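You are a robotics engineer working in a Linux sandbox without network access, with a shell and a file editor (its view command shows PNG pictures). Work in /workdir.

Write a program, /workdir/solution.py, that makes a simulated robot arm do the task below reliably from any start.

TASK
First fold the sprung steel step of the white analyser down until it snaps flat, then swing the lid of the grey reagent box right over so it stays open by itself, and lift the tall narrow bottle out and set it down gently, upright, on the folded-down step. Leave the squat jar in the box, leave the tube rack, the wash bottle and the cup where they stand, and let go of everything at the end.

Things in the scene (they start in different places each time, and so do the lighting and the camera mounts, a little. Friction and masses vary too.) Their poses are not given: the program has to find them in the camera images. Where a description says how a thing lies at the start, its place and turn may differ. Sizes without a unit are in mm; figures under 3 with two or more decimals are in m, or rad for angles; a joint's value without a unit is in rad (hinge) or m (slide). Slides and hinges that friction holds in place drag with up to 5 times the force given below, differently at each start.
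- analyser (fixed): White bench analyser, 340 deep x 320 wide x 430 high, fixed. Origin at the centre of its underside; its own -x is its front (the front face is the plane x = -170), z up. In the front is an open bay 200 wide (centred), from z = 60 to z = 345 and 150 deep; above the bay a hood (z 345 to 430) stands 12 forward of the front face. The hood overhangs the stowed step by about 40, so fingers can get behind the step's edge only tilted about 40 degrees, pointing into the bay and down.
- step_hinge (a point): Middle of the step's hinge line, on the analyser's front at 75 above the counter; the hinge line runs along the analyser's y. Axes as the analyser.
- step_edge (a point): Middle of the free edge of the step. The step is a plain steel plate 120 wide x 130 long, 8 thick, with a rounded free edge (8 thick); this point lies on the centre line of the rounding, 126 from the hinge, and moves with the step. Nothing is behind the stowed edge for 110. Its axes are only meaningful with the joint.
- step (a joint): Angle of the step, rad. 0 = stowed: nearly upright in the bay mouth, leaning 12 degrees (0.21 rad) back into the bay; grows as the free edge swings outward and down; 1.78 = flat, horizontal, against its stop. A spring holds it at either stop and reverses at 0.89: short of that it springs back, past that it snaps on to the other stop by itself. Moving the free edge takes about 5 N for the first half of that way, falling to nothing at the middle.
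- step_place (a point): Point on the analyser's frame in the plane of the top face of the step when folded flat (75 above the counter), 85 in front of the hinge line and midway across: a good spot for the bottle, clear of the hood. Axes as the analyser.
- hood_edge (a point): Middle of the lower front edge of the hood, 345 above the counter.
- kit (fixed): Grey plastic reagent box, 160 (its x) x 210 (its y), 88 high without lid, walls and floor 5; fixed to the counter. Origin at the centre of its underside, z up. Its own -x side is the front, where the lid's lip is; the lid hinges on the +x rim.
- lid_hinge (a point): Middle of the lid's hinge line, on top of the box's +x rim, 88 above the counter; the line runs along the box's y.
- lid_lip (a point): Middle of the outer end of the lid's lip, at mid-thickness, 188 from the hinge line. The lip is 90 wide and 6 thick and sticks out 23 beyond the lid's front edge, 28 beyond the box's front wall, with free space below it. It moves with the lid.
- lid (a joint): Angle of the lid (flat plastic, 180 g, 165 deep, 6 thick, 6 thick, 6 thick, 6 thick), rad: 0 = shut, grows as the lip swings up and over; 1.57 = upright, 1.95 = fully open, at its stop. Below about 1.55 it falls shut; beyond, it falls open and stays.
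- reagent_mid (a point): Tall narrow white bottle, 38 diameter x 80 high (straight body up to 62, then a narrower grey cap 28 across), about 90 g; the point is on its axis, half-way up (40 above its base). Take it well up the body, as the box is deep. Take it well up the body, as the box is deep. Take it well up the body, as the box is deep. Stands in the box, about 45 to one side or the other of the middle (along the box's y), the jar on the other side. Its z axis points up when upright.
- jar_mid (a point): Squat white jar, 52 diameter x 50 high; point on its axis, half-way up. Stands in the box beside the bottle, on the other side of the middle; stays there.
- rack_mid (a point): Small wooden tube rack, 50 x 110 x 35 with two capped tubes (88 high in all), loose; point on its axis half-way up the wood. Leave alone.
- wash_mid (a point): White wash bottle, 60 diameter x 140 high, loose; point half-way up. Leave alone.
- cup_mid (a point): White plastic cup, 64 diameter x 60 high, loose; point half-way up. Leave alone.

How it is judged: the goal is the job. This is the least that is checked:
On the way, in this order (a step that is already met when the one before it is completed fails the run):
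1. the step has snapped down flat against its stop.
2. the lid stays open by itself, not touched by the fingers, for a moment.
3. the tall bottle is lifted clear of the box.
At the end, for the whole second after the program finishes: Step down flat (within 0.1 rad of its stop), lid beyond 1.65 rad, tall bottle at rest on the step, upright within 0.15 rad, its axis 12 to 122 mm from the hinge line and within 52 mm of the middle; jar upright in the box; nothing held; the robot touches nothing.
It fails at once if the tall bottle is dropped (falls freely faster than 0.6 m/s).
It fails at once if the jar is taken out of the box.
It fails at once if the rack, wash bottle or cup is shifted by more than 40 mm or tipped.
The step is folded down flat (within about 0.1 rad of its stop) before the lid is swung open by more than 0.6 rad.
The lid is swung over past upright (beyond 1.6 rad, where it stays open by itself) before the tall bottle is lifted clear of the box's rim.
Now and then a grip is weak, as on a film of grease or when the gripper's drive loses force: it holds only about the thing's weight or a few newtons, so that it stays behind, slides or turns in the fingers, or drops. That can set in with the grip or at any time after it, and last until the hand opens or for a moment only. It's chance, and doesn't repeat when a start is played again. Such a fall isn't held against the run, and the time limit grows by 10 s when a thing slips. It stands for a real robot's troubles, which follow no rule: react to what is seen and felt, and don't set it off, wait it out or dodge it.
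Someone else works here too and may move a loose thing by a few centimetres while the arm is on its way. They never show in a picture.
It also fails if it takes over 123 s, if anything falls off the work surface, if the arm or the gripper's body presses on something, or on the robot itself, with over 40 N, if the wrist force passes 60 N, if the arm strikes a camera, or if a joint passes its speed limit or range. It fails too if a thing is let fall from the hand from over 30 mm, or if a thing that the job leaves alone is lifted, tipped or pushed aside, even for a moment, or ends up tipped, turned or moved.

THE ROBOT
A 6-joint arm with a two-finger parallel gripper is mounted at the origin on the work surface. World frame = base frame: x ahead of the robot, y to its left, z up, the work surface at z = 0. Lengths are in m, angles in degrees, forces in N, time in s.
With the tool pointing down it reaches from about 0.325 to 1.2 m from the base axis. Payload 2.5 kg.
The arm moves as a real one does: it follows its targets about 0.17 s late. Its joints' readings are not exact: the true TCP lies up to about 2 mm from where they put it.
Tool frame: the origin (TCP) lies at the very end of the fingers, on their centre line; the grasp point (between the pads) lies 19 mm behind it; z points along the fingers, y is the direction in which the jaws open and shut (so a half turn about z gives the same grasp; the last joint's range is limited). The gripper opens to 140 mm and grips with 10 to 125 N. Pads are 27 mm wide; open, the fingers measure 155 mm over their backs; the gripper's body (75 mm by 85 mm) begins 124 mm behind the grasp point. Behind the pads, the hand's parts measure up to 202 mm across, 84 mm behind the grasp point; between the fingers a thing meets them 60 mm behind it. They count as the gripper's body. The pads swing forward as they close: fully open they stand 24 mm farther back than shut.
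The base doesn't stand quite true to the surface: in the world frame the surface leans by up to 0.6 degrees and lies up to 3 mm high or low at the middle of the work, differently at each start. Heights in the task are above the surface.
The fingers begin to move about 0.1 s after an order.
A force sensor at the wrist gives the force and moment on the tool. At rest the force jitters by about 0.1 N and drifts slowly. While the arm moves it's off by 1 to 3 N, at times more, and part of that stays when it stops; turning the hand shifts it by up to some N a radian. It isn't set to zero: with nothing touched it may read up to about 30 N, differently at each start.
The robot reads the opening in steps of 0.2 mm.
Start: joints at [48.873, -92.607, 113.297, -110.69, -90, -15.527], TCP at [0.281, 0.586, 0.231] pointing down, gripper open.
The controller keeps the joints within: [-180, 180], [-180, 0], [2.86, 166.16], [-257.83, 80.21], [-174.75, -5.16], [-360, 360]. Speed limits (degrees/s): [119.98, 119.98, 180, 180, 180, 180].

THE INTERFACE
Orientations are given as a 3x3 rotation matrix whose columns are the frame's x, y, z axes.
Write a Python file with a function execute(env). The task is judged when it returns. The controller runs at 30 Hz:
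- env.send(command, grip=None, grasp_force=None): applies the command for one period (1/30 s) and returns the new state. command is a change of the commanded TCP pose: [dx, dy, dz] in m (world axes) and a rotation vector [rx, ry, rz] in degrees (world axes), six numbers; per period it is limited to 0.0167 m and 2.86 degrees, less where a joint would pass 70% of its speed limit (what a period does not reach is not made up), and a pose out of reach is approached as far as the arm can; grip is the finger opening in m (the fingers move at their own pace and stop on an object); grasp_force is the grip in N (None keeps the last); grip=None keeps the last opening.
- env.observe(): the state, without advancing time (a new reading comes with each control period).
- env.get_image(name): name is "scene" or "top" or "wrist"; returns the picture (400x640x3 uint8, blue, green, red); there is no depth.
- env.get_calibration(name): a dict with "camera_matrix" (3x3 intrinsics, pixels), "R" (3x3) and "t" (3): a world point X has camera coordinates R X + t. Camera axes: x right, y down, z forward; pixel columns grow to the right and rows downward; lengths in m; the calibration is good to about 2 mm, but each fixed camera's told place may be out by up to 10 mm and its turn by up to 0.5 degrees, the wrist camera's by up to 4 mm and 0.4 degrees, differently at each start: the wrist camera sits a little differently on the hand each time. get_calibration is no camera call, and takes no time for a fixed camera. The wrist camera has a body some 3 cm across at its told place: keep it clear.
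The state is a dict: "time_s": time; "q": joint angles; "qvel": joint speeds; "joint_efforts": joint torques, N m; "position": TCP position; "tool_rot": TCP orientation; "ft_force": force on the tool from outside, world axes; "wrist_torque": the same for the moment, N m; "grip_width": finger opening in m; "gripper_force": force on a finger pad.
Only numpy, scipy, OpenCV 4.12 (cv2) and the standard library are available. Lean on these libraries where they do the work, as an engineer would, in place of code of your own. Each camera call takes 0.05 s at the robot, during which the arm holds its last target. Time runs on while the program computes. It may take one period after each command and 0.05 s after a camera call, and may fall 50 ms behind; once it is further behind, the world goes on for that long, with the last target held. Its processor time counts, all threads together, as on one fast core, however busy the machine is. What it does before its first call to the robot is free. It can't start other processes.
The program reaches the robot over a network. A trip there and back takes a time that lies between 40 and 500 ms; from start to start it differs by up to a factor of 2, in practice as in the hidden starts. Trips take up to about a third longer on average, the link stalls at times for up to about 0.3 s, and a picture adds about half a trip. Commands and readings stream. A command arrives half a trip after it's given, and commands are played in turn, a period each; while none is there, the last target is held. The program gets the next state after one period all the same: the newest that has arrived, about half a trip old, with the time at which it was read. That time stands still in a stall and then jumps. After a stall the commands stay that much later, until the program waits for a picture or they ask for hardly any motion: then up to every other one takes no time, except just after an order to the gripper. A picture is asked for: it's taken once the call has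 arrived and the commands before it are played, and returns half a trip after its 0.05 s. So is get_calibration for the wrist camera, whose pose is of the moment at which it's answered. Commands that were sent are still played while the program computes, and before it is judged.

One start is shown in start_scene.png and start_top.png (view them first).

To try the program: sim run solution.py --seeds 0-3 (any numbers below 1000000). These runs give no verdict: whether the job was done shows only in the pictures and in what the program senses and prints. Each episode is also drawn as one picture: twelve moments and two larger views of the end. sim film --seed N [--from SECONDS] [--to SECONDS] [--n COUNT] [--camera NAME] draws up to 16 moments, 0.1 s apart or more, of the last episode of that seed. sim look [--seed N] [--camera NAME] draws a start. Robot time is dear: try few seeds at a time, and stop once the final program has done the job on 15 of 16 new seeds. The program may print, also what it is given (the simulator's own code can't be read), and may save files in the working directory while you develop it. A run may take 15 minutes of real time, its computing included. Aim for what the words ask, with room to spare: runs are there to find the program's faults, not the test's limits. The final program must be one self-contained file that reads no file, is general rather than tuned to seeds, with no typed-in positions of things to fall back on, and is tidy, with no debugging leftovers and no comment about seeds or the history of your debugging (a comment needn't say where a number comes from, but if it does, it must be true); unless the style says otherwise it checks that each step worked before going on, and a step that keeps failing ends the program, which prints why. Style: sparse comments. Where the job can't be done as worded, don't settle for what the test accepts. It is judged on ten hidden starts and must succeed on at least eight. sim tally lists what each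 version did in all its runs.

View /workdir/start_scene.png

View /workdir/start_top.png

```bash
cd /workdir; ls -la; sim --help; sim run --help; sim look --help; sim film --help; nproc; python3 -V
```

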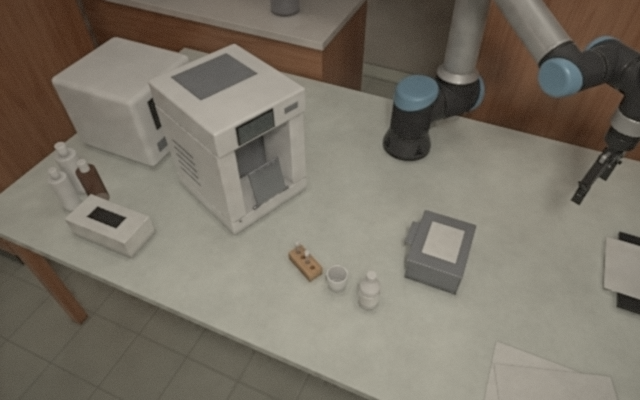

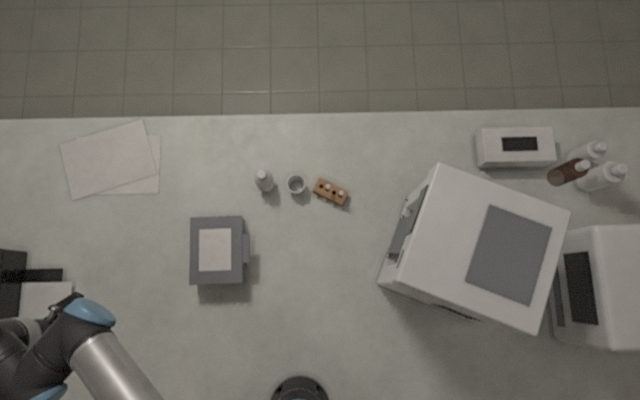

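```text
total 596
drwxr-xr-x  3 agent agent   4096 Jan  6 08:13 .
drwxr-xr-x 23 root  root    4096 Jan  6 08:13 ..
drwxr-xr-x  2 agent agent   4096 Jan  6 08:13 pics
-rw-r--r--  1 agent agent 306821 Jan  1  1970 start_scene.png
-rw-r--r--  1 agent agent 287235 Jan  1  1970 start_top.png
usage: sim [-h] {run,look,film,tally} ...

positional arguments:
  {run,look,film,tally}

options:
  -h, --help            show this help message and exit
usage: sim run [-h] [--seeds SEEDS] [--film] program

positional arguments:
  program

options:
  -h, --help     show this help message and exit
  --seeds SEEDS
  --film
usage: sim look [-h] [--seed SEED] [--camera CAMERA]

options:
  -h, --help       show this help message and exit
  --seed SEED
  --camera CAMERA
usage: sim film [-h] [--seed SEED] [--from START] [--to STOP] [--n N]
                [--camera CAMERA]

options:
  -h, --help       show this help message and exit
  --seed SEED
  --from START
  --to STOP
  --n N
  --camera CAMERA
4
Python 3.13.15
```

```bash
cd /workdir; for s in 0 1 2 3 4 5 6 7; do sim look --seed $s --camera top; sim look --seed $s --camera scene; done; sim look --seed 0 --camera wrist; ls pics; python3 -c "import cv2,scipy,matplotlib;print(1)"; pip list 2>/dev/null
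```

```text
picture: /workdir/pics/look_1.png
picture: /workdir/pics/look_2.png
picture: /workdir/pics/look_3.png
picture: /workdir/pics/look_4.png
picture: /workdir/pics/look_5.png
picture: /workdir/pics/look_6.png
picture: /workdir/pics/look_7.png
picture: /workdir/pics/look_8.png
picture: /workdir/pics/look_9.png
picture: /workdir/pics/look_10.png
picture: /workdir/pics/look_11.png
picture: /workdir/pics/look_12.png
picture: /workdir/pics/look_13.png
picture: /workdir/pics/look_14.png
picture: /workdir/pics/look_15.png
picture: /workdir/pics/look_16.png
picture: /workdir/pics/look_17.png
look_1.png
look_10.png
look_11.png
look_12.png
look_13.png
look_14.png
look_15.png
look_16.png
look_17.png
look_2.png
look_3.png
look_4.png
look_5.png
look_6.png
look_7.png
look_8.png
look_9.png
Traceback (most recent call last):
  File "<string>", line 1, in <module>
    import cv2,scipy,matplotlib;print(1)
    ^^^^^^^^^^^^^^^^^^^^^^^^^^^
ModuleNotFoundError: No module named 'matplotlib'
```

```bash
cd /workdir; python3 -c "
import cv2,numpy as np
I=[cv2.imread(f'pics/look_{i}.png') for i in range(1,17)]
print(I[0].shape)
for k in range(2):
  cv2.imwrite(f'm{k}.png',np.vstack([np.hstack(I[8*k+2*i:8*k+2*i+2]) for i in range(4)]))
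"
```

View /workdir/m0.png

View /workdir/m1.png

View /workdir/pics/look_17.png

```text
(400, 640, 3)
```

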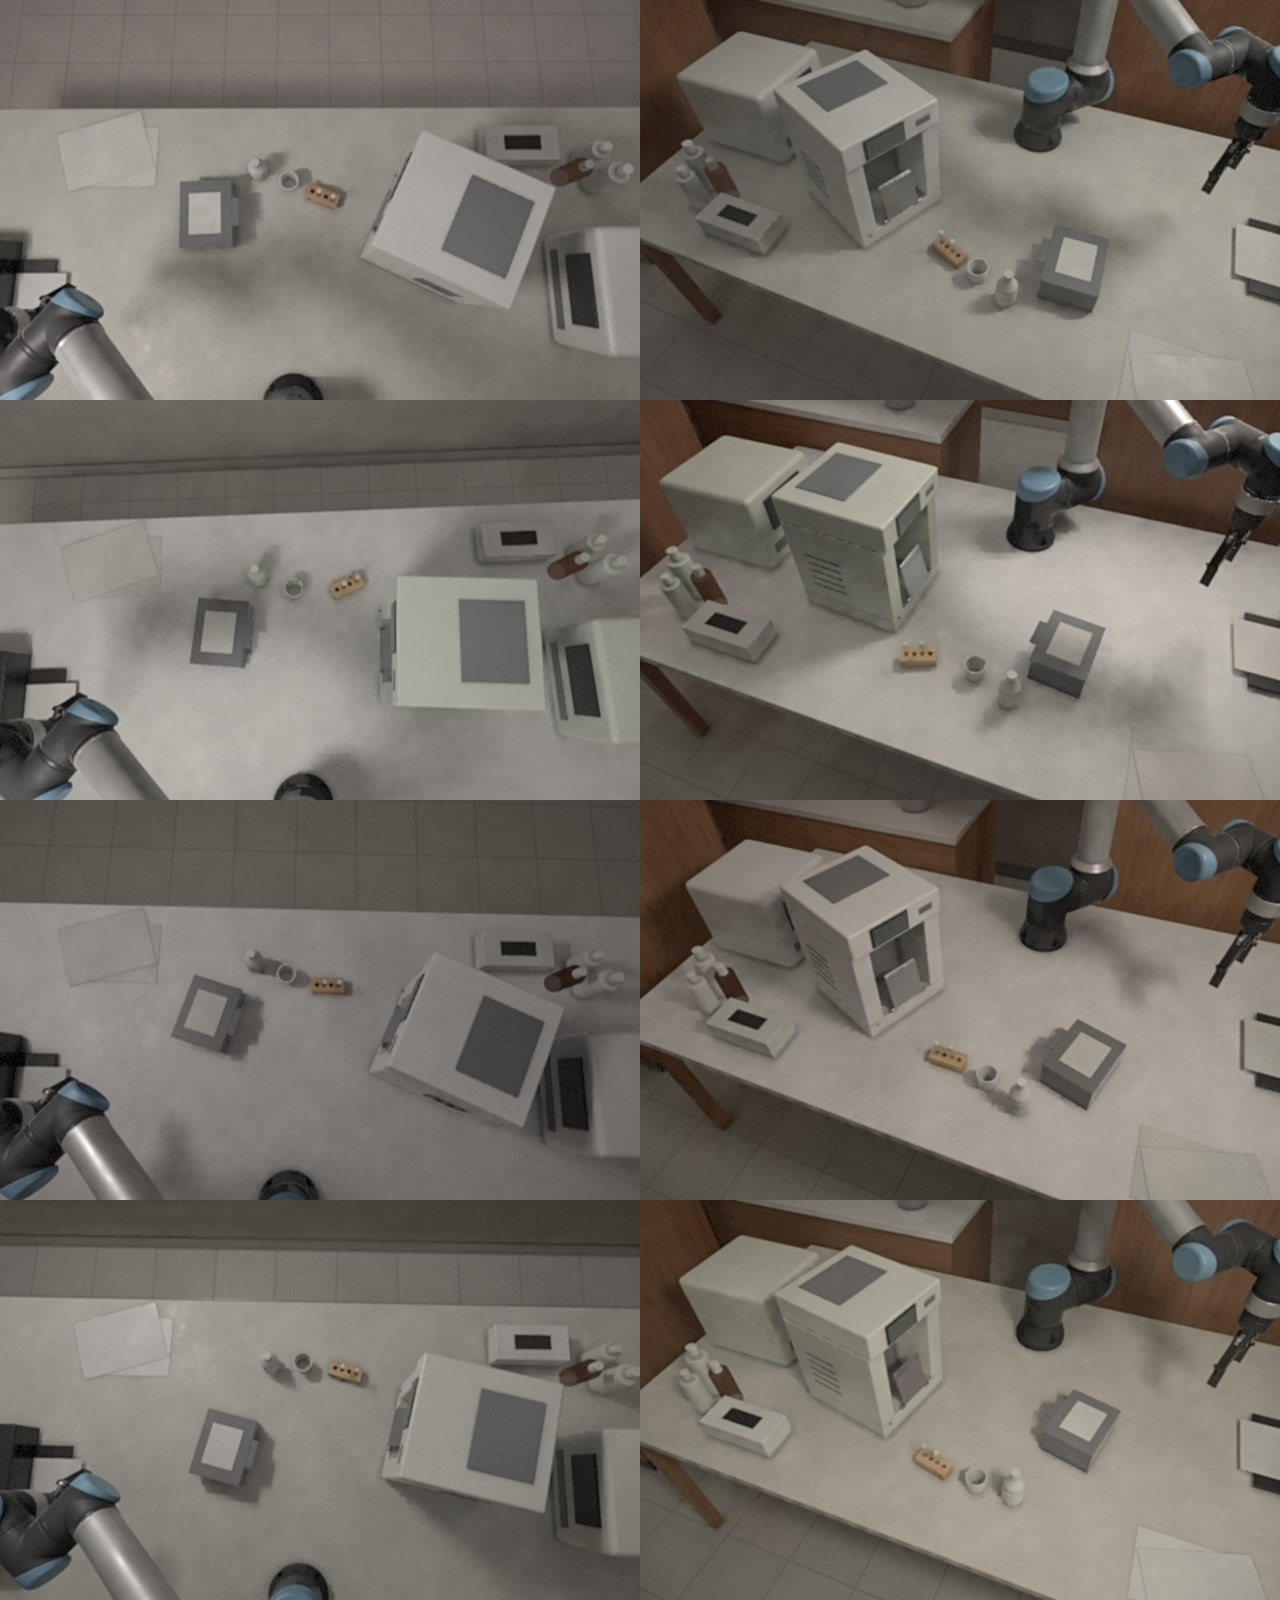

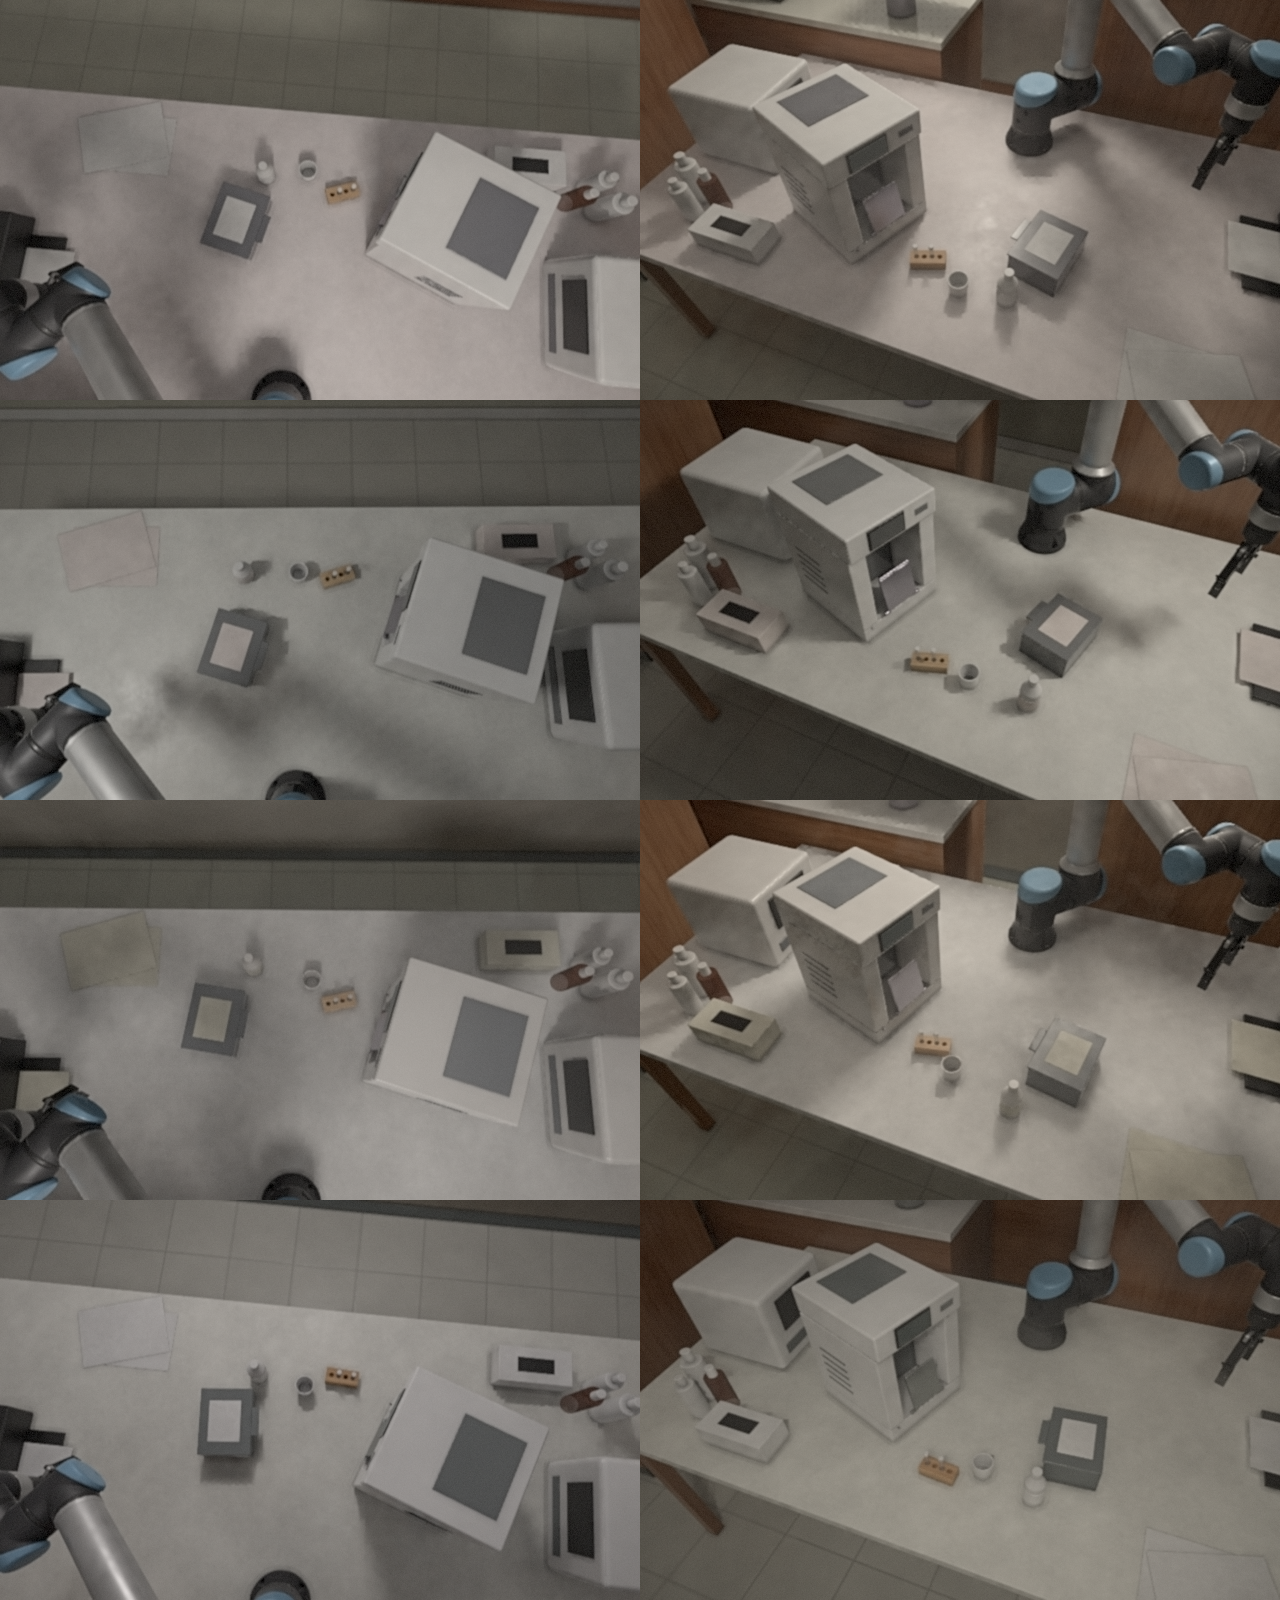

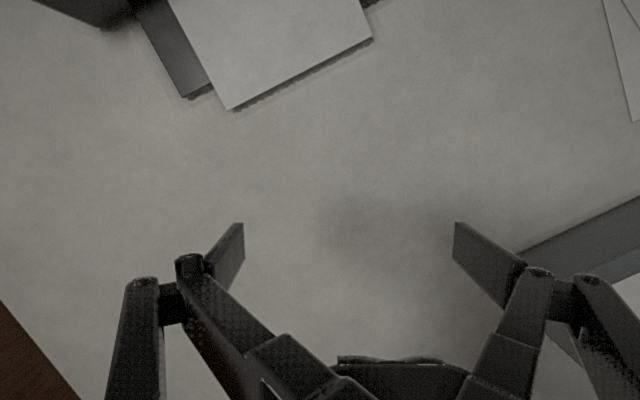

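```bash
cd /workdir; mkdir -p d; cat > grab.py <<'E'
import numpy as np, pickle, os, time
def execute(env):
    s=env.observe()
    D={'s':s}
    for n in ['top','scene','wrist']:
        D[n]=(env.get_image(n),env.get_calibration(n))
        print(n,env.observe()['time_s'])
    k=len([f for f in os.listdir('/workdir/d') if f.startswith('g')])
    pickle.dump(D,open(f'/workdir/d/g{k}.pkl','wb'))
    if k<2:
        np.set_printoptions(precision=4,suppress=True)
        print(s)
        for n in ['top','scene','wrist']:
            c=D[n][1]; print(n,c,-np.array(c['R']).T@c['t'])
        c=D['wrist'][1]
        print(np.array(s['tool_rot']).T@(-np.array(c['R']).T@c['t']-s['position']), np.array(s['tool_rot']).T@np.array(c['R']).T)
E
sim run grab.py --seeds 0-1; ls d; sim tally
```

```text
seed 0: ran (2.83 s)
  peaks (forces smoothed over 0.04 s; joint_speed as a share of its limit): {'wrist_N': 0.02, 'joint_speed': 0.0}
  printed:
    top 0.3
    scene 0.725
    wrist 1.4
    {'time_s': 0.0, 'q': array([  48.8721,  -92.6078,  113.2989, -110.6893,  -90.0003,  -15.5303]), 'qvel': array([ 0.0648, -0.0276, -0.0778, -0.0492, -0.0667,  0.0051]), 'joint_efforts': array([ -0.0107, -40.4238, -44.6384,  -4.2733,  -0.0232,   0.0085]), 'position': array([0.2809, 0.5862, 0.2312]), 'tool_rot': array([[ 0.432 ,  0.9019, -0.    ],
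           [ 0.9019, -0.432 , -0.    ],
           [-0.    , -0.    , -1.    ]]), 'ft_force': array([  3.8982,   7.5762, -12.6955]), 'wrist_torque': array([ 0.1784, -0.2241, -0.0781]), 'gripper_force': 0.0, 'grip_width': 0.13991900000000002}
    top {'camera_matrix': array([[449.1373,   0.    , 318.4133],
           [  0.    , 449.1373, 194.0515],
           [  0.    ,   0.    ,   1.    ]]), 'R': array([[-0.0101, -0.9999, -0.0046],
           [-0.9816,  0.0108, -0.1906],
           [ 0.1906,  0.0026, -0.9817]]), 't': array([-0.0746,  0.6598,  1.395 ])} [ 0.381  -0.0854  1.4948]
    scene {'camera_matrix': array([[459.2283,   0.    , 322.8029],
           [  0.    , 459.2283, 208.6941],
           [  0.    ,   0.    ,   1.    ]]), 'R': array([[-0.3738,  0.9274,  0.0155],
           [ 0.6983,  0.2924, -0.6534],
           [-0.6105, -0.2335, -0.7568]]), 't': array([ 0.2837, -0.2724,  1.827 ])} [1.4117 0.2431 1.2004]
    wrist {'camera_matrix': array([[312.7235,   0.    , 318.3324],
           [  0.    , 312.7235, 194.6883],
           [  0.    ,   0.    ,   1.    ]]), 'R': array([[ 0.9018, -0.4321,  0.0003],
           [-0.4212, -0.8788,  0.2241],
           [-0.0966, -0.2022, -0.9746]]), 't': array([0.019 , 0.6047, 0.6058])} [0.2961 0.6622 0.4549]
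    [ 0.0751 -0.0191 -0.2237] [[-0.0001 -0.9746 -0.2241]
     [ 1.     -0.0002  0.0002]
     [-0.0003 -0.2241  0.9746]]
seed 1: ran (3.14 s)
  peaks (forces smoothed over 0.04 s; joint_speed as a share of its limit): {'wrist_N': 0.03, 'joint_speed': 0.0}
  printed:
    top 0.3583
    scene 0.875
    wrist 1.6917
    {'time_s': 0.0, 'q': array([  48.8735,  -92.6065,  113.2969, -110.6907,  -89.9999,  -15.5264]), 'qvel': array([-0.0143,  0.0201, -0.0864,  0.0193,  0.1053,  0.0884]), 'joint_efforts': array([ -0.4225, -39.6521, -44.8011,  -4.2934,  -0.0046,   0.0196]), 'position': array([0.2809, 0.5862, 0.2312]), 'tool_rot': array([[ 0.4321,  0.9018,  0.    ],
           [ 0.9018, -0.4321,  0.    ],
           [ 0.    , -0.    , -1.    ]]), 'ft_force': array([ 1.1514, -7.1628, -3.2721]), 'wrist_torque': array([-0.0691,  0.0362, -0.0919]), 'gripper_force': 0.0, 'grip_width': 0.13991900000000002}
    top {'camera_matrix': array([[449.1373,   0.    , 318.4133],
           [  0.    , 449.1373, 194.0515],
           [  0.    ,   0.    ,   1.    ]]), 'R': array([[-0.0391, -0.9992, -0.0109],
           [-0.981 ,  0.0404, -0.1897],
           [ 0.19  ,  0.0033, -0.9818]]), 't': array([-0.0331,  0.6531,  1.4143])} [ 0.3708 -0.0642  1.512 ]
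    scene {'camera_matrix': array([[459.2283,   0.    , 322.8029],
           [  0.    , 459.2283, 208.6941],
           [  0.    ,   0.    ,   1.    ]]), 'R': array([[-0.3448,  0.9386,  0.0104],
           [ 0.6975,  0.2636, -0.6664],
           [-0.6282, -0.2225, -0.7455]]), 't': array([ 0.2635, -0.2906,  1.8018])} [1.4255 0.2301 1.1469]
    wrist {'camera_matrix': array([[312.7235,   0.    , 318.3324],
           [  0.    , 312.7235, 194.6883],
           [  0.    ,   0.    ,   1.    ]]), 'R': array([[ 0.9018, -0.4321,  0.0003],
           [-0.4212, -0.8788,  0.2241],
           [-0.0966, -0.2022, -0.9746]]), 't': array([0.019 , 0.6047, 0.6058])} [0.2961 0.6622 0.4549]
    [ 0.0751 -0.0191 -0.2236] [[-0.0001 -0.9746 -0.2241]
     [ 1.     -0.0001  0.0002]
     [-0.0003 -0.2241  0.9746]]
2 run
g0.pkl
g1.pkl
version 1, grab.py: 2 runs, on seeds 0-1; peak wrist force 0 N, highest fall 0 mm, largest shift of a thing to be left alone 0 mm
The program as it stands hasn't run.
```

```bash
cd /workdir; sim run grab.py --seeds 2-11 | grep -E "ran|wrist 1|wrist 0|wrist 2"; python3 -c "
import cv2,numpy as np,pickle
for k in [0,6]:
  D=pickle.load(open(f'd/g{k}.pkl','rb'))
  a=cv2.resize(D['top'][0][90:340,150:600],None,fx=3,fy=3,interpolation=cv2.INTER_CUBIC)
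  b=cv2.resize(D['scene'][0][30:330,80:530],None,fx=3,fy=3,interpolation=cv2.INTER_CUBIC)
  cv2.imwrite(f'm{k}.png',cv2.convertScaleAbs(np.vstack([a,b]),alpha=1.4))
"
```

View /workdir/m0.png

```text
seed 2: ran (2.8 s)
    wrist 1.375
seed 3: ran (2.66 s)
    wrist 1.25
seed 4: ran (3.28 s)
    wrist 1.8167
seed 5: ran (2.64 s)
    wrist 1.2333
seed 6: ran (2.59 s)
    wrist 1.1917
seed 7: ran (2.68 s)
    wrist 1.2667
seed 8: ran (3.03 s)
    wrist 1.5833
seed 9: ran (2.57 s)
    wrist 1.1667
seed 10: ran (3.13 s)
    wrist 1.675
seed 11: ran (3.35 s)
    wrist 1.875
```

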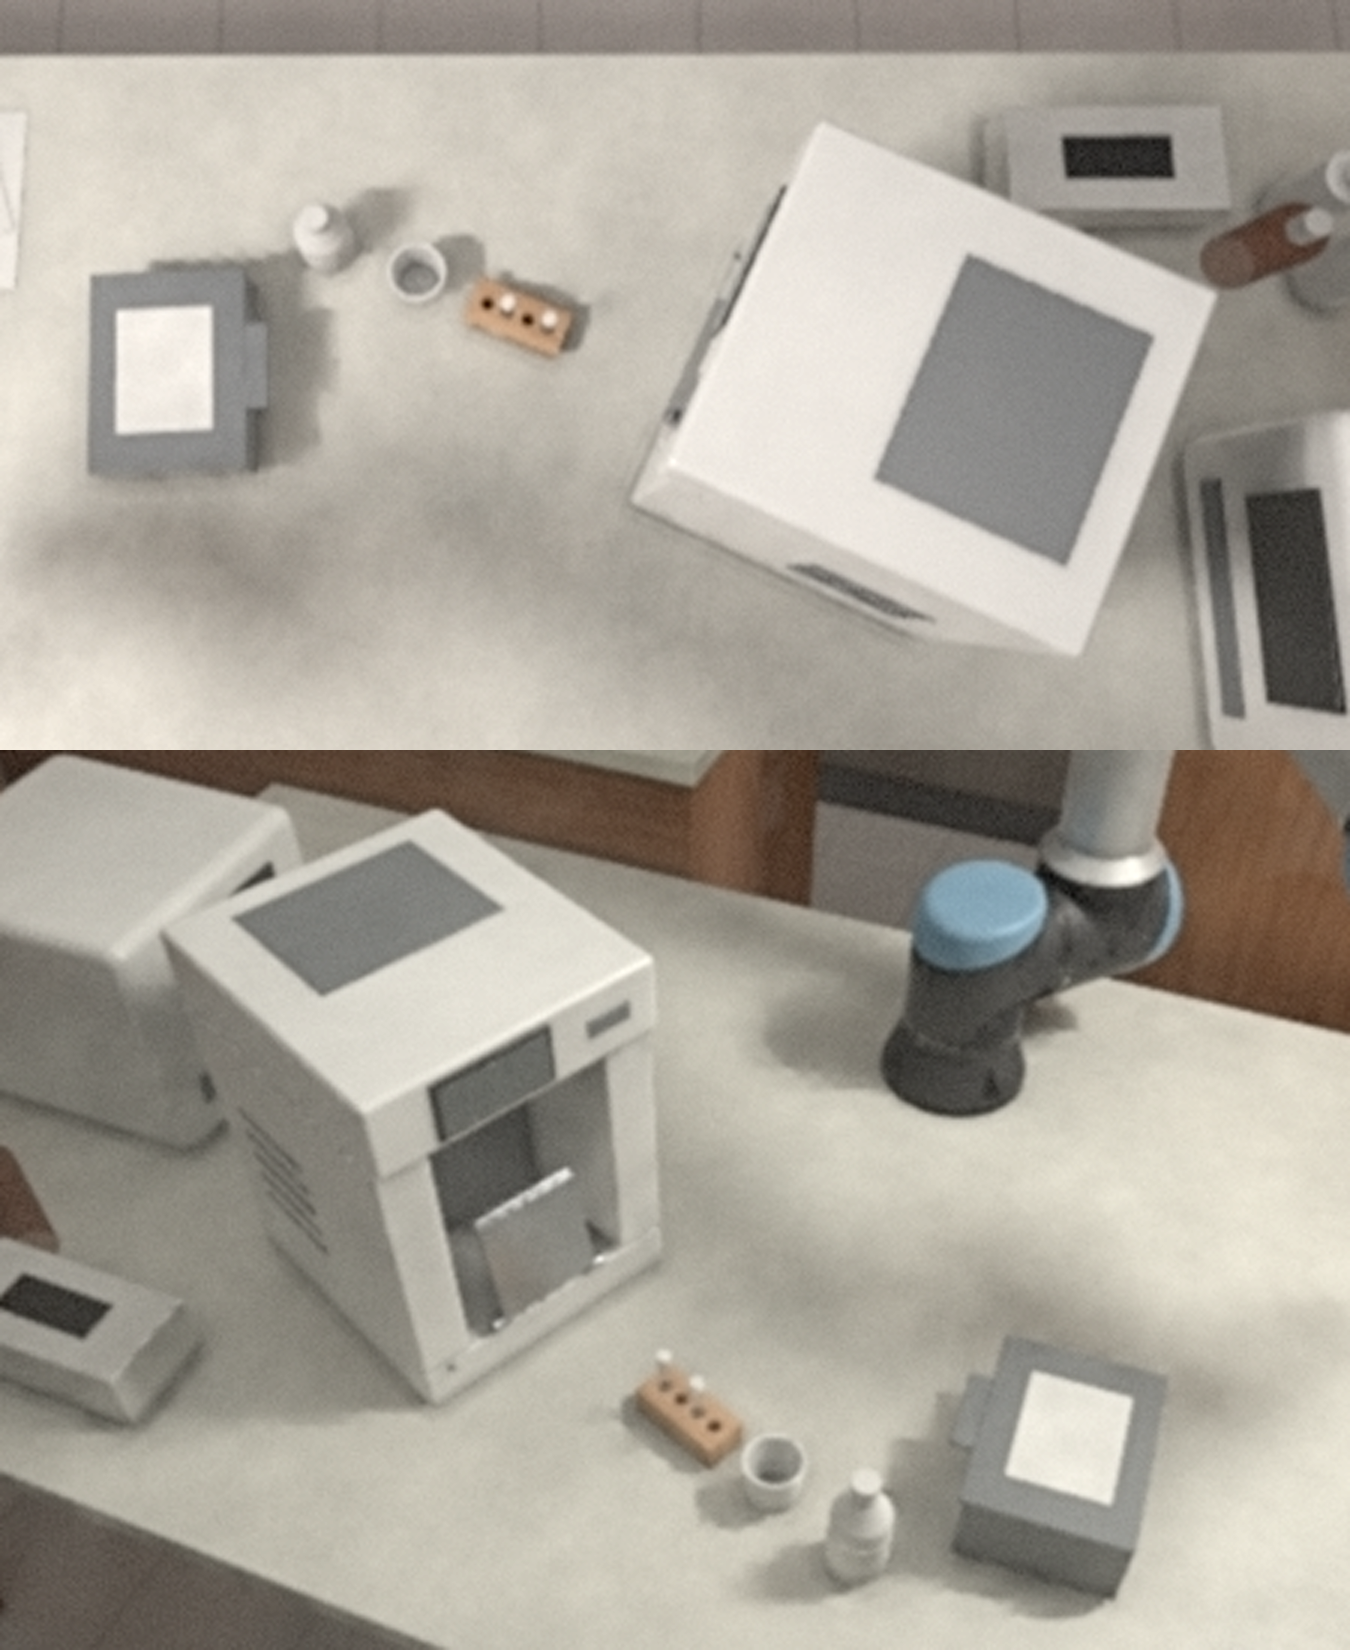

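```bash
cd /workdir; cat > r.py <<'E'
import cv2,numpy as np,pickle
def rect(img,c,z,x0,y0,n,m,res):
    K,R,t=c['camera_matrix'],c['R'],c['t']
    H=K@np.c_[R[:,0]*res,R[:,1]*res,R@[x0,y0,z]+t]
    return cv2.warpPerspective(img,H,(n,m),flags=cv2.INTER_CUBIC|cv2.WARP_INVERSE_MAP)
rows=[]
for k in [0,1,6]:
  D=pickle.load(open(f'd/g{k}.pkl','rb'))
  a=rect(*D['top'],.43,.25,-.8,600,600,.001); b=rect(*D['top'],.094,.3,0,600,600,.001)
  rows.append(np.hstack([a,b]))
cv2.imwrite('m0.png',cv2.convertScaleAbs(np.vstack(rows),alpha=1.4))
E
python3 r.py
```

View /workdir/m0.png

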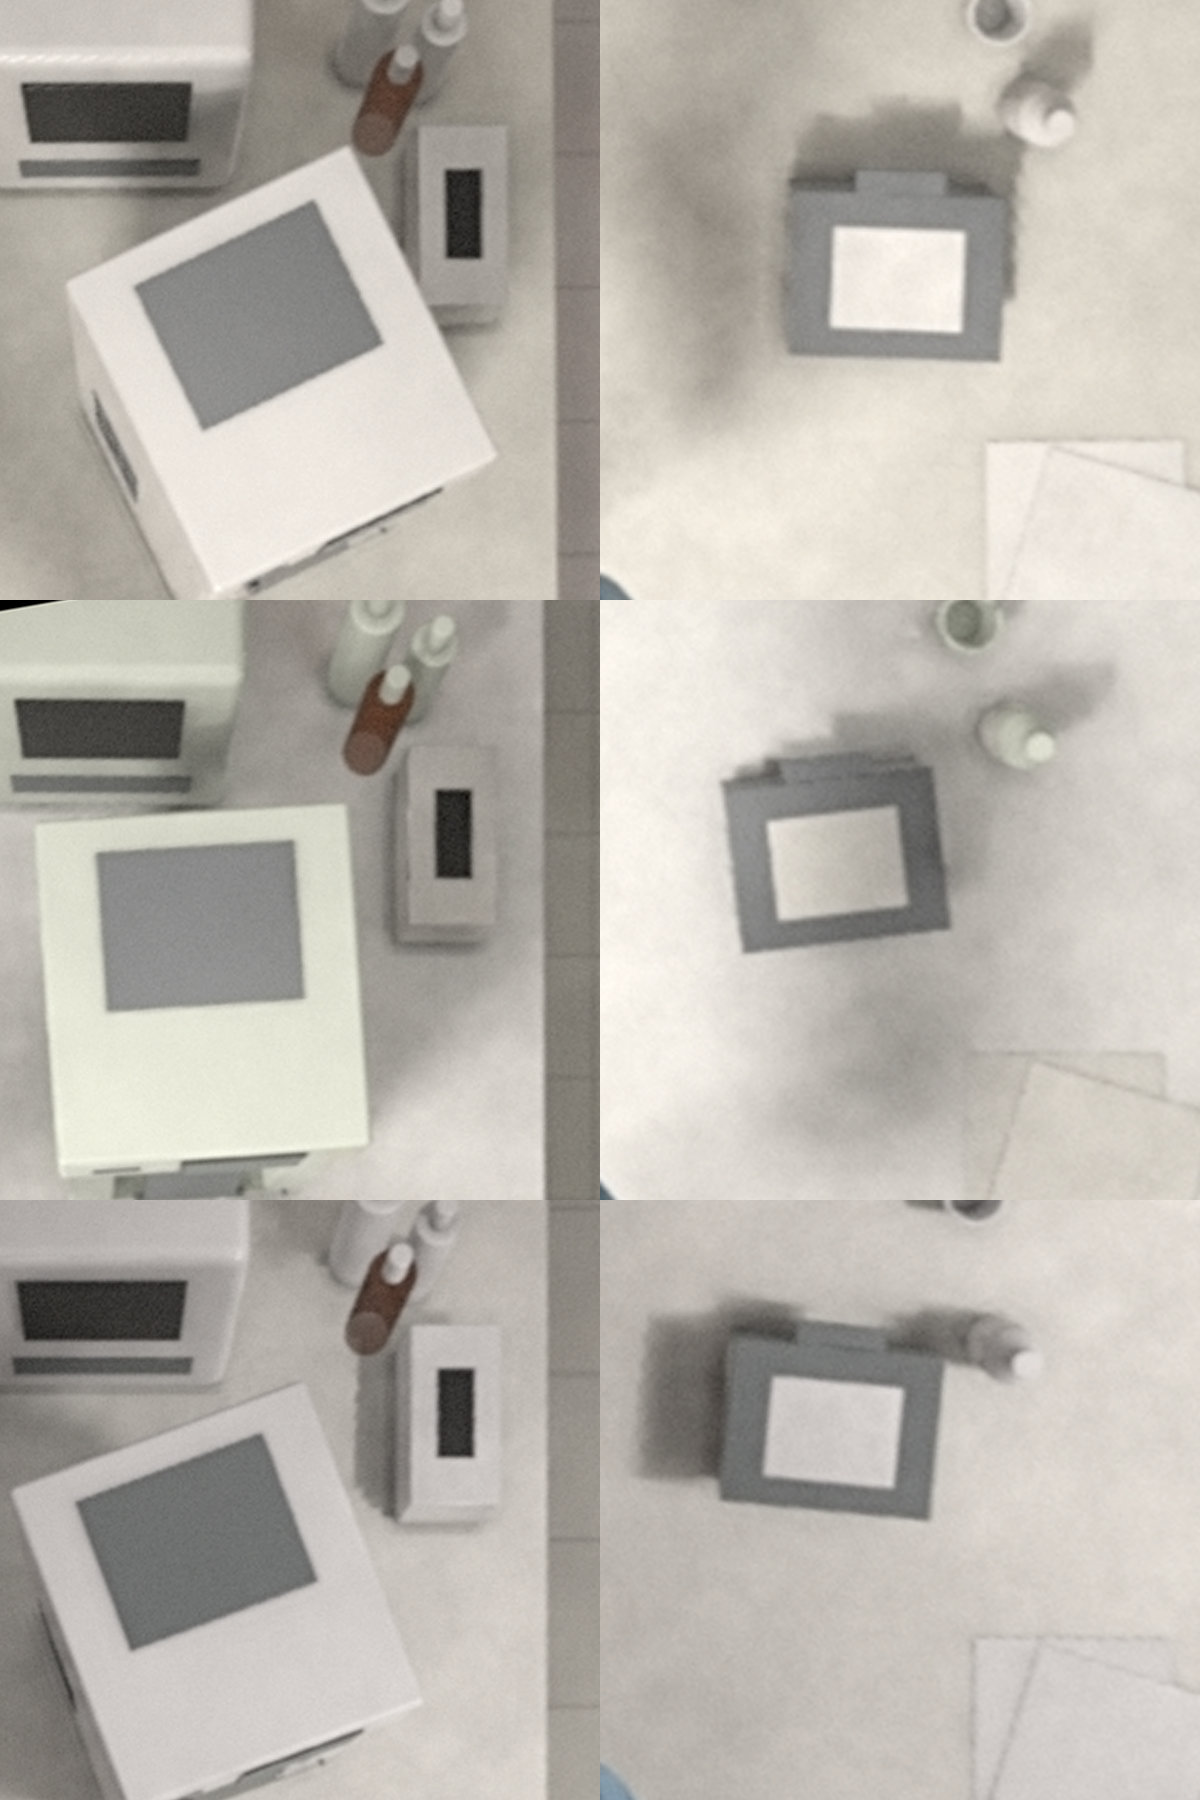

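```bash
cd /workdir; cat > r2.py <<'E'
import cv2,numpy as np,pickle
from r import rect
def rects(g,size,res,dark):
    out=[]
    for th in range(30,230,5):
        m=((g<th) if dark else (g>th)).astype(np.uint8)
        for c in cv2.findContours(m,cv2.RETR_LIST,cv2.CHAIN_APPROX_SIMPLE)[0]:
            A=cv2.contourArea(c)*res*res
            if not .7<A/size[0]/size[1]<1.3: continue
            (u,v),(w,h),a=cv2.minAreaRect(c)
            if w>h: w,h,a=h,w,a+90
            if abs(w*res/size[0]-1)<.12 and abs(h*res/size[1]-1)<.12 and A>.88*w*h*res*res: out.append((u*res,v*res,w*res,h*res,a%180))
    return np.array(out)
np.set_printoptions(precision=4,suppress=True,linewidth=150)
for k in range(12):
  D=pickle.load(open(f'd/g{k}.pkl','rb'))
  for z,size,dark in [(.43,(.158,.2),1),(.094,(.104,.132),0)]:
    o=[]
    for n in ['top','scene']:
      g=cv2.cvtColor(rect(*D[n],z,0,-1,600,1000,.002),6)
      r=rects(cv2.GaussianBlur(g,(0,0),1),size,.002,dark)
      o.append((len(r),np.median(r,0)-[0,1,0,0,0] if len(r) else None))
    print(k,*o)
E
python3 r2.py
```

```text
0 (10, array([ 0.5084, -0.4855,  0.1625,  0.2029, 64.359 ])) (11, array([ 0.4847, -0.4914,  0.1631,  0.2079, 65.2249]))
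0 (13, array([ 0.5976,  0.2794,  0.1017,  0.1317, 92.2026])) (11, array([ 0.5679,  0.2798,  0.1021,  0.1331, 92.6026]))
1 (9, array([ 0.4501, -0.4752,  0.1616,  0.2014, 86.4237])) (10, array([ 0.4705, -0.4829,  0.1605,  0.2036, 86.6335]))
1 (4, array([ 0.5346,  0.2627,  0.1026,  0.1301, 82.961 ])) (4, array([ 0.5495,  0.2492,  0.1034,  0.1306, 83.57  ]))
2 (9, array([ 0.4755, -0.5172,  0.1624,  0.2022, 77.3666])) (10, array([ 0.4863, -0.5045,  0.1623,  0.2002, 77.281 ]))
2 (10, array([ 0.4552,  0.2428,  0.1004,  0.13  , 75.9638])) (12, array([ 0.4618,  0.2483,  0.1002,  0.1292, 76.1462]))
3 (14, array([ 0.4711, -0.5199,  0.1648,  0.2035, 66.3443])) (11, array([ 0.4769, -0.4981,  0.1576,  0.1996, 66.8014]))
3 (6, array([ 0.5941,  0.2808,  0.1006,  0.1309, 73.2397])) (11, array([ 0.5802,  0.286 ,  0.1   ,  0.1316, 73.3008]))
4 (10, array([ 0.4942, -0.5205,  0.1608,  0.2005, 70.3462])) (12, array([ 0.5003, -0.5331,  0.1632,  0.2043, 71.565 ]))
4 (9, array([ 0.4787,  0.1953,  0.1008,  0.1309, 72.4744])) (11, array([ 0.4727,  0.1876,  0.1023,  0.1329, 73.3008]))
5 (12, array([ 0.5362, -0.4917,  0.1617,  0.2001, 65.6954])) (11, array([ 0.5272, -0.5072,  0.1673,  0.2065, 66.5519]))
5 (9, array([ 0.5459,  0.2018,  0.1014,  0.1319, 75.9638])) (0, None)
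6 (11, array([ 0.4456, -0.4588,  0.1611,  0.202 , 69.5901])) (10, array([ 0.4359, -0.4514,  0.1615,  0.203 , 69.6352]))
6 (12, array([ 0.5332,  0.2314,  0.1017,  0.1321, 95.7833])) (11, array([ 0.5198,  0.2401,  0.1019,  0.1325, 95.1944]))
7 (9, array([ 0.4767, -0.4871,  0.1644,  0.2034, 73.3008])) (11, array([ 0.4816, -0.4861,  0.1646,  0.2044, 73.4127]))
7 (6, array([ 0.5696,  0.2528,  0.1012,  0.1313, 81.7029])) (0, None)
8 (8, array([ 0.4806, -0.4706,  0.1642,  0.2025, 82.2098])) (4, array([ 0.4886, -0.4644,  0.1691,  0.207 , 81.8699]))
8 (9, array([ 0.5487,  0.1776,  0.1003,  0.1305, 81.8699])) (8, array([ 0.5606,  0.1786,  0.1001,  0.1297, 82.0083]))
9 (7, array([ 0.5152, -0.4731,  0.1646,  0.2034, 82.1169])) (10, array([ 0.5059, -0.4679,  0.1616,  0.2035, 82.3693]))
9 (11, array([ 0.5989,  0.2412,  0.1008,  0.1312, 97.6668])) (13, array([ 0.5846,  0.2445,  0.1009,  0.1318, 97.8533]))
10 (8, array([ 0.5167, -0.5486,  0.162 ,  0.2013, 67.4794])) (10, array([ 0.5222, -0.5389,  0.1624,  0.2028, 67.8337]))
10 (2, array([ 0.5007,  0.1731,  0.1045,  0.1318, 96.7958])) (2, array([ 0.5009,  0.1805,  0.1033,  0.1327, 96.7776]))
11 (15, array([ 0.4559, -0.5505,  0.1633,  0.2   , 65.1576])) (10, array([ 0.4615, -0.5593,  0.1657,  0.2017, 64.9341]))
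11 (13, array([ 0.5284,  0.2643,  0.1   ,  0.1309, 75.4655])) (12, array([ 0.5365,  0.2571,  0.1004,  0.1308, 75.664 ]))
```

```bash
cd /workdir; cat > kin.py <<'E'
import numpy as np
from scipy.spatial.transform import Rotation as Rot
from scipy.optimize import least_squares
d=[.1807,0,0,.17415,.11985,.11655+.243];a=[0,-.6127,-.57155,0,0,0];al=np.array([1,0,0,1,-1,0])*np.pi/2
def fks(q):
    T=np.diag([-1.,-1,1,1]);o=[]
    for i in range(6):
        c,s,ca,sa=np.cos(q[i]),np.sin(q[i]),np.cos(al[i]),np.sin(al[i])
        T=T@np.array([[c,-s*ca,s*sa,a[i]*c],[s,c*ca,-c*sa,a[i]*s],[0,sa,ca,d[i]],[0,0,0,1]]);o.append(T)
    return o
q0=np.radians([48.873,-92.607,113.297,-110.69,-90,-15.527])
R0=np.array([[.432,.9019,0],[.9019,-.432,0],[0,0,-1]])
OFF=fks(q0)[-1][:3,:3].T@R0
def ik(p,R,q):
    def f(q):
        T=fks(q)[-1];return np.r_[T[:3,3]-p,.3*Rot.from_matrix(T[:3,:3]@OFF@R.T).as_rotvec()]
    return least_squares(f,q).x
def caps(q):
    T=fks(q);P=[t[:3,3] for t in T];n=T[0][:3,2];z5=T[3][:3,2];z6=T[4][:3,2];R=T[5][:3,:3]@OFF
    return dict(upper=(P[0]+.176*n,P[1]+.176*n,.06),fore=(P[1]+.039*n,P[2]+.039*n,.05),w1=(P[2]+.0*n,P[2]+.17*n,.05),w2=(P[3]-.03*z5,P[4]+.01*z5,.05),w3=(P[4]-.02*z6,P[4]+.1*z6,.05),body=(P[5]-.2*z6,P[5]-.16*z6,.045),cam=(P[5]+R@[.075,-.019,-.224],)*2+(.02,))
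def boxd(p,lo,hi): return np.linalg.norm(np.maximum(0,np.maximum(lo-p,p-hi)),axis=-1)
def Rz(a): return Rot.from_euler('z',a,degrees=True).as_matrix()
def tool(yaw,tilt):
    return Rz(yaw)@Rot.from_euler('y',tilt,degrees=True).as_matrix()@np.diag([1.,-1,-1])
if __name__=='__main__':
  print(fks(q0)[-1],OFF)
  for (x,y,yaw) in [(.45,-.42,-90),(.55,-.42,-90),(.48,-.41,-110),(.47,-.41,-125),(.58,-.44,-125),(.5,-.5,-115)]:
    A=Rz(yaw);o=np.array([x,y,0])
    for name,p,R in [('hook45',[-.125,0,.18],tool(180,45)),('pulled',[-.28,0,.15],tool(180,45)),('place0',[-.255,0,.11],tool(180,0)),('place25',[-.25,0,.11],tool(180,25)),('place25flip',[-.25,0,.11],tool(0,-25)),('place45flip',[-.25,0,.11],tool(0,-45))]:
        q=ik(o+A@p,A@R,q0+[-1,0,0,0,0,-1]);r={}
        for k,(u,v,rad) in caps(q).items():
            P=(np.linspace(u,v,30)-o)@A
            r[k]=int(1000*(min(boxd(P,np.array([-.17,-.16,0]),np.array([.17,.16,.43])).min(),boxd(P,np.array([-.182,-.16,.345]),np.array([.17,.16,.43])).min())-rad))
        print(x,y,yaw,name,np.degrees(q).round(),r)
E
python3 kin.py
```

```text
[[ 9.01832526e-01 -4.32085749e-01 -8.41498796e-17  2.81000475e-01]
 [-4.32085749e-01 -9.01832526e-01  8.60625407e-17  5.86584821e-01]
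 [-1.03583589e-16 -8.46547409e-17 -1.00000000e+00  2.31280639e-01]
 [ 0.00000000e+00  0.00000000e+00  0.00000000e+00  1.00000000e+00]] [[-1.06485437e-04  1.00002380e+00  1.03583589e-16]
 [-1.00002380e+00 -1.06485437e-04  8.46547409e-17]
 [ 4.12670574e-17 -1.13073794e-16  1.00000000e+00]]
0.45 -0.42 -90 hook45 [ -28.  -99.  144. -160. -129. -127.] {'upper': 395, 'fore': 78, 'w1': 45, 'w2': 143, 'w3': 76, 'body': 23, 'cam': 145}
0.45 -0.42 -90 pulled [  -8.  -99.  143. -142. -134. -101.] {'upper': 440, 'fore': 184, 'w1': 145, 'w2': 300, 'w3': 231, 'body': 178, 'cam': 301}
0.45 -0.42 -90 place0 [ -41. -105.  137. -122.  -90. -131.] {'upper': 359, 'fore': 17, 'w1': 12, 'w2': 27, 'w3': 23, 'body': 35, 'cam': 128}
0.45 -0.42 -90 place25 [ -25. -104.  143. -141. -113. -117.] {'upper': 402, 'fore': 97, 'w1': 63, 'w2': 165, 'w3': 127, 'body': 102, 'cam': 219}
0.45 -0.42 -90 place25flip [ -25. -104.  143. -141. -113.   63.] {'upper': 402, 'fore': 97, 'w1': 63, 'w2': 165, 'w3': 127, 'body': 102, 'cam': 74}
0.45 -0.42 -90 place45flip [ -12.  -94.  146. -154. -134.   74.] {'upper': 430, 'fore': 163, 'w1': 125, 'w2': 270, 'w3': 206, 'body': 148, 'cam': 154}
0.55 -0.42 -90 hook45 [ -23.  -89.  134. -156. -131. -121.] {'upper': 452, 'fore': 65, 'w1': 30, 'w2': 143, 'w3': 76, 'body': 23, 'cam': 145}
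0.55 -0.42 -90 pulled [  -6.  -89.  134. -141. -135.  -99.] {'upper': 492, 'fore': 181, 'w1': 142, 'w2': 301, 'w3': 231, 'body': 178, 'cam': 301}
0.55 -0.42 -90 place0 [ -34.  -94.  129. -124.  -90. -124.] {'upper': 430, 'fore': 1, 'w1': 0, 'w2': 28, 'w3': 22, 'body': 35, 'cam': 128}
0.55 -0.42 -90 place25 [ -20.  -92.  134. -140. -113. -112.] {'upper': 465, 'fore': 84, 'w1': 48, 'w2': 166, 'w3': 127, 'body': 102, 'cam': 219}
0.55 -0.42 -90 place25flip [ -20.  -92.  134. -140. -113.   68.] {'upper': 465, 'fore': 84, 'w1': 48, 'w2': 166, 'w3': 127, 'body': 102, 'cam': 74}
0.55 -0.42 -90 place45flip [ -10.  -85.  136. -151. -134.   77.] {'upper': 469, 'fore': 158, 'w1': 120, 'w2': 270, 'w3': 206, 'body': 148, 'cam': 154}
0.48 -0.41 -110 hook45 [ -22.  -88.  127. -131. -135.  -92.] {'upper': 408, 'fore': 15, 'w1': -23, 'w2': 147, 'w3': 76, 'body': 23, 'cam': 145}
0.48 -0.41 -110 pulled [  -7.  -82.  121. -116. -134.  -72.] {'upper': 425, 'fore': 137, 'w1': 106, 'w2': 269, 'w3': 231, 'body': 178, 'cam': 301}
0.48 -0.41 -110 place0 [ -34.  -92.  127. -124.  -90. -104.] {'upper': 388, 'fore': -10, 'w1': -10, 'w2': 30, 'w3': 22, 'body': 35, 'cam': 128}
0.48 -0.41 -110 place25 [ -19.  -88.  126. -128. -115.  -89.] {'upper': 413, 'fore': 33, 'w1': -5, 'w2': 168, 'w3': 127, 'body': 102, 'cam': 219}
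0.48 -0.41 -110 place25flip [ -19.  -88.  126. -128. -115.   91.] {'upper': 413, 'fore': 33, 'w1': -5, 'w2': 168, 'w3': 127, 'body': 102, 'cam': 74}
0.48 -0.41 -110 place45flip [ -10.  -80.  124. -124. -134.  104.] {'upper': 409, 'fore': 107, 'w1': 79, 'w2': 246, 'w3': 206, 'body': 148, 'cam': 154}
0.47 -0.41 -125 hook45 [ -23.  -82.  117. -113. -134.  -73.] {'upper': 402, 'fore': 0, 'w1': -20, 'w2': 119, 'w3': 76, 'body': 23, 'cam': 145}
0.47 -0.41 -125 pulled [ -11.  -74.  108. -102. -130.  -58.] {'upper': 398, 'fore': 117, 'w1': 99, 'w2': 247, 'w3': 231, 'body': 178, 'cam': 301}
0.47 -0.41 -125 place0 [ -34.  -87.  121. -124.  -90.  -89.] {'upper': 394, 'fore': -10, 'w1': -10, 'w2': 29, 'w3': 22, 'body': 35, 'cam': 128}
0.47 -0.41 -125 place25 [ -21.  -80.  116. -119. -114.  -74.] {'upper': 401, 'fore': 12, 'w1': -20, 'w2': 135, 'w3': 127, 'body': 102, 'cam': 219}
0.47 -0.41 -125 place25flip [ -21.  -80.  116. -119. -114. -254.] {'upper': 401, 'fore': 12, 'w1': -20, 'w2': 135, 'w3': 127, 'body': 102, 'cam': 74}
0.47 -0.41 -125 place45flip [ -13.  -73.  112. -108. -131. -240.] {'upper': 385, 'fore': 80, 'w1': 68, 'w2': 219, 'w3': 206, 'body': 148, 'cam': 154}
0.58 -0.44 -125 hook45 [ -22.  -72.  104. -109. -133.  -71.] {'upper': 448, 'fore': 0, 'w1': -18, 'w2': 117, 'w3': 76, 'body': 23, 'cam': 145}
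0.58 -0.44 -125 pulled [ -11.  -65.   95.  -98. -130.  -58.] {'upper': 433, 'fore': 111, 'w1': 99, 'w2': 248, 'w3': 231, 'body': 178, 'cam': 301}
0.58 -0.44 -125 place0 [ -31.  -77.  109. -123.  -90.  -86.] {'upper': 448, 'fore': -10, 'w1': -10, 'w2': 23, 'w3': 23, 'body': 35, 'cam': 128}
0.58 -0.44 -125 place25 [ -20.  -71.  104. -116. -114.  -74.] {'upper': 445, 'fore': 12, 'w1': -20, 'w2': 133, 'w3': 127, 'body': 102, 'cam': 219}
0.58 -0.44 -125 place25flip [ -20.  -71.  104. -116. -114. -254.] {'upper': 445, 'fore': 12, 'w1': -20, 'w2': 133, 'w3': 127, 'body': 102, 'cam': 74}
0.58 -0.44 -125 place45flip [ -13.  -64.   99. -104. -131. -241.] {'upper': 420, 'fore': 75, 'w1': 68, 'w2': 220, 'w3': 206, 'body': 148, 'cam': 154}
0.5 -0.5 -115 hook45 [ -28.  -81.  120. -132. -135.  -94.] {'upper': 448, 'fore': 18, 'w1': -19, 'w2': 146, 'w3': 76, 'body': 23, 'cam': 145}
0.5 -0.5 -115 pulled [ -15.  -77.  115. -118. -134.  -76.] {'upper': 467, 'fore': 143, 'w1': 110, 'w2': 276, 'w3': 231, 'body': 178, 'cam': 301}
0.5 -0.5 -115 place0 [ -39.  -85.  120. -124.  -90. -104.] {'upper': 435, 'fore': -10, 'w1': -10, 'w2': 30, 'w3': 23, 'body': 35, 'cam': 128}
0.5 -0.5 -115 place25 [ -26.  -81.  119. -129. -115.  -91.] {'upper': 454, 'fore': 37, 'w1': -1, 'w2': 169, 'w3': 127, 'body': 102, 'cam': 219}
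0.5 -0.5 -115 place25flip [ -26.  -81.  119. -129. -115.   89.] {'upper': 454, 'fore': 37, 'w1': -1, 'w2': 169, 'w3': 127, 'body': 102, 'cam': 74}
0.5 -0.5 -115 place45flip [ -18.  -75.  118. -126. -135.  100.] {'upper': 449, 'fore': 114, 'w1': 84, 'w2': 252, 'w3': 206, 'body': 148, 'cam': 154}
```

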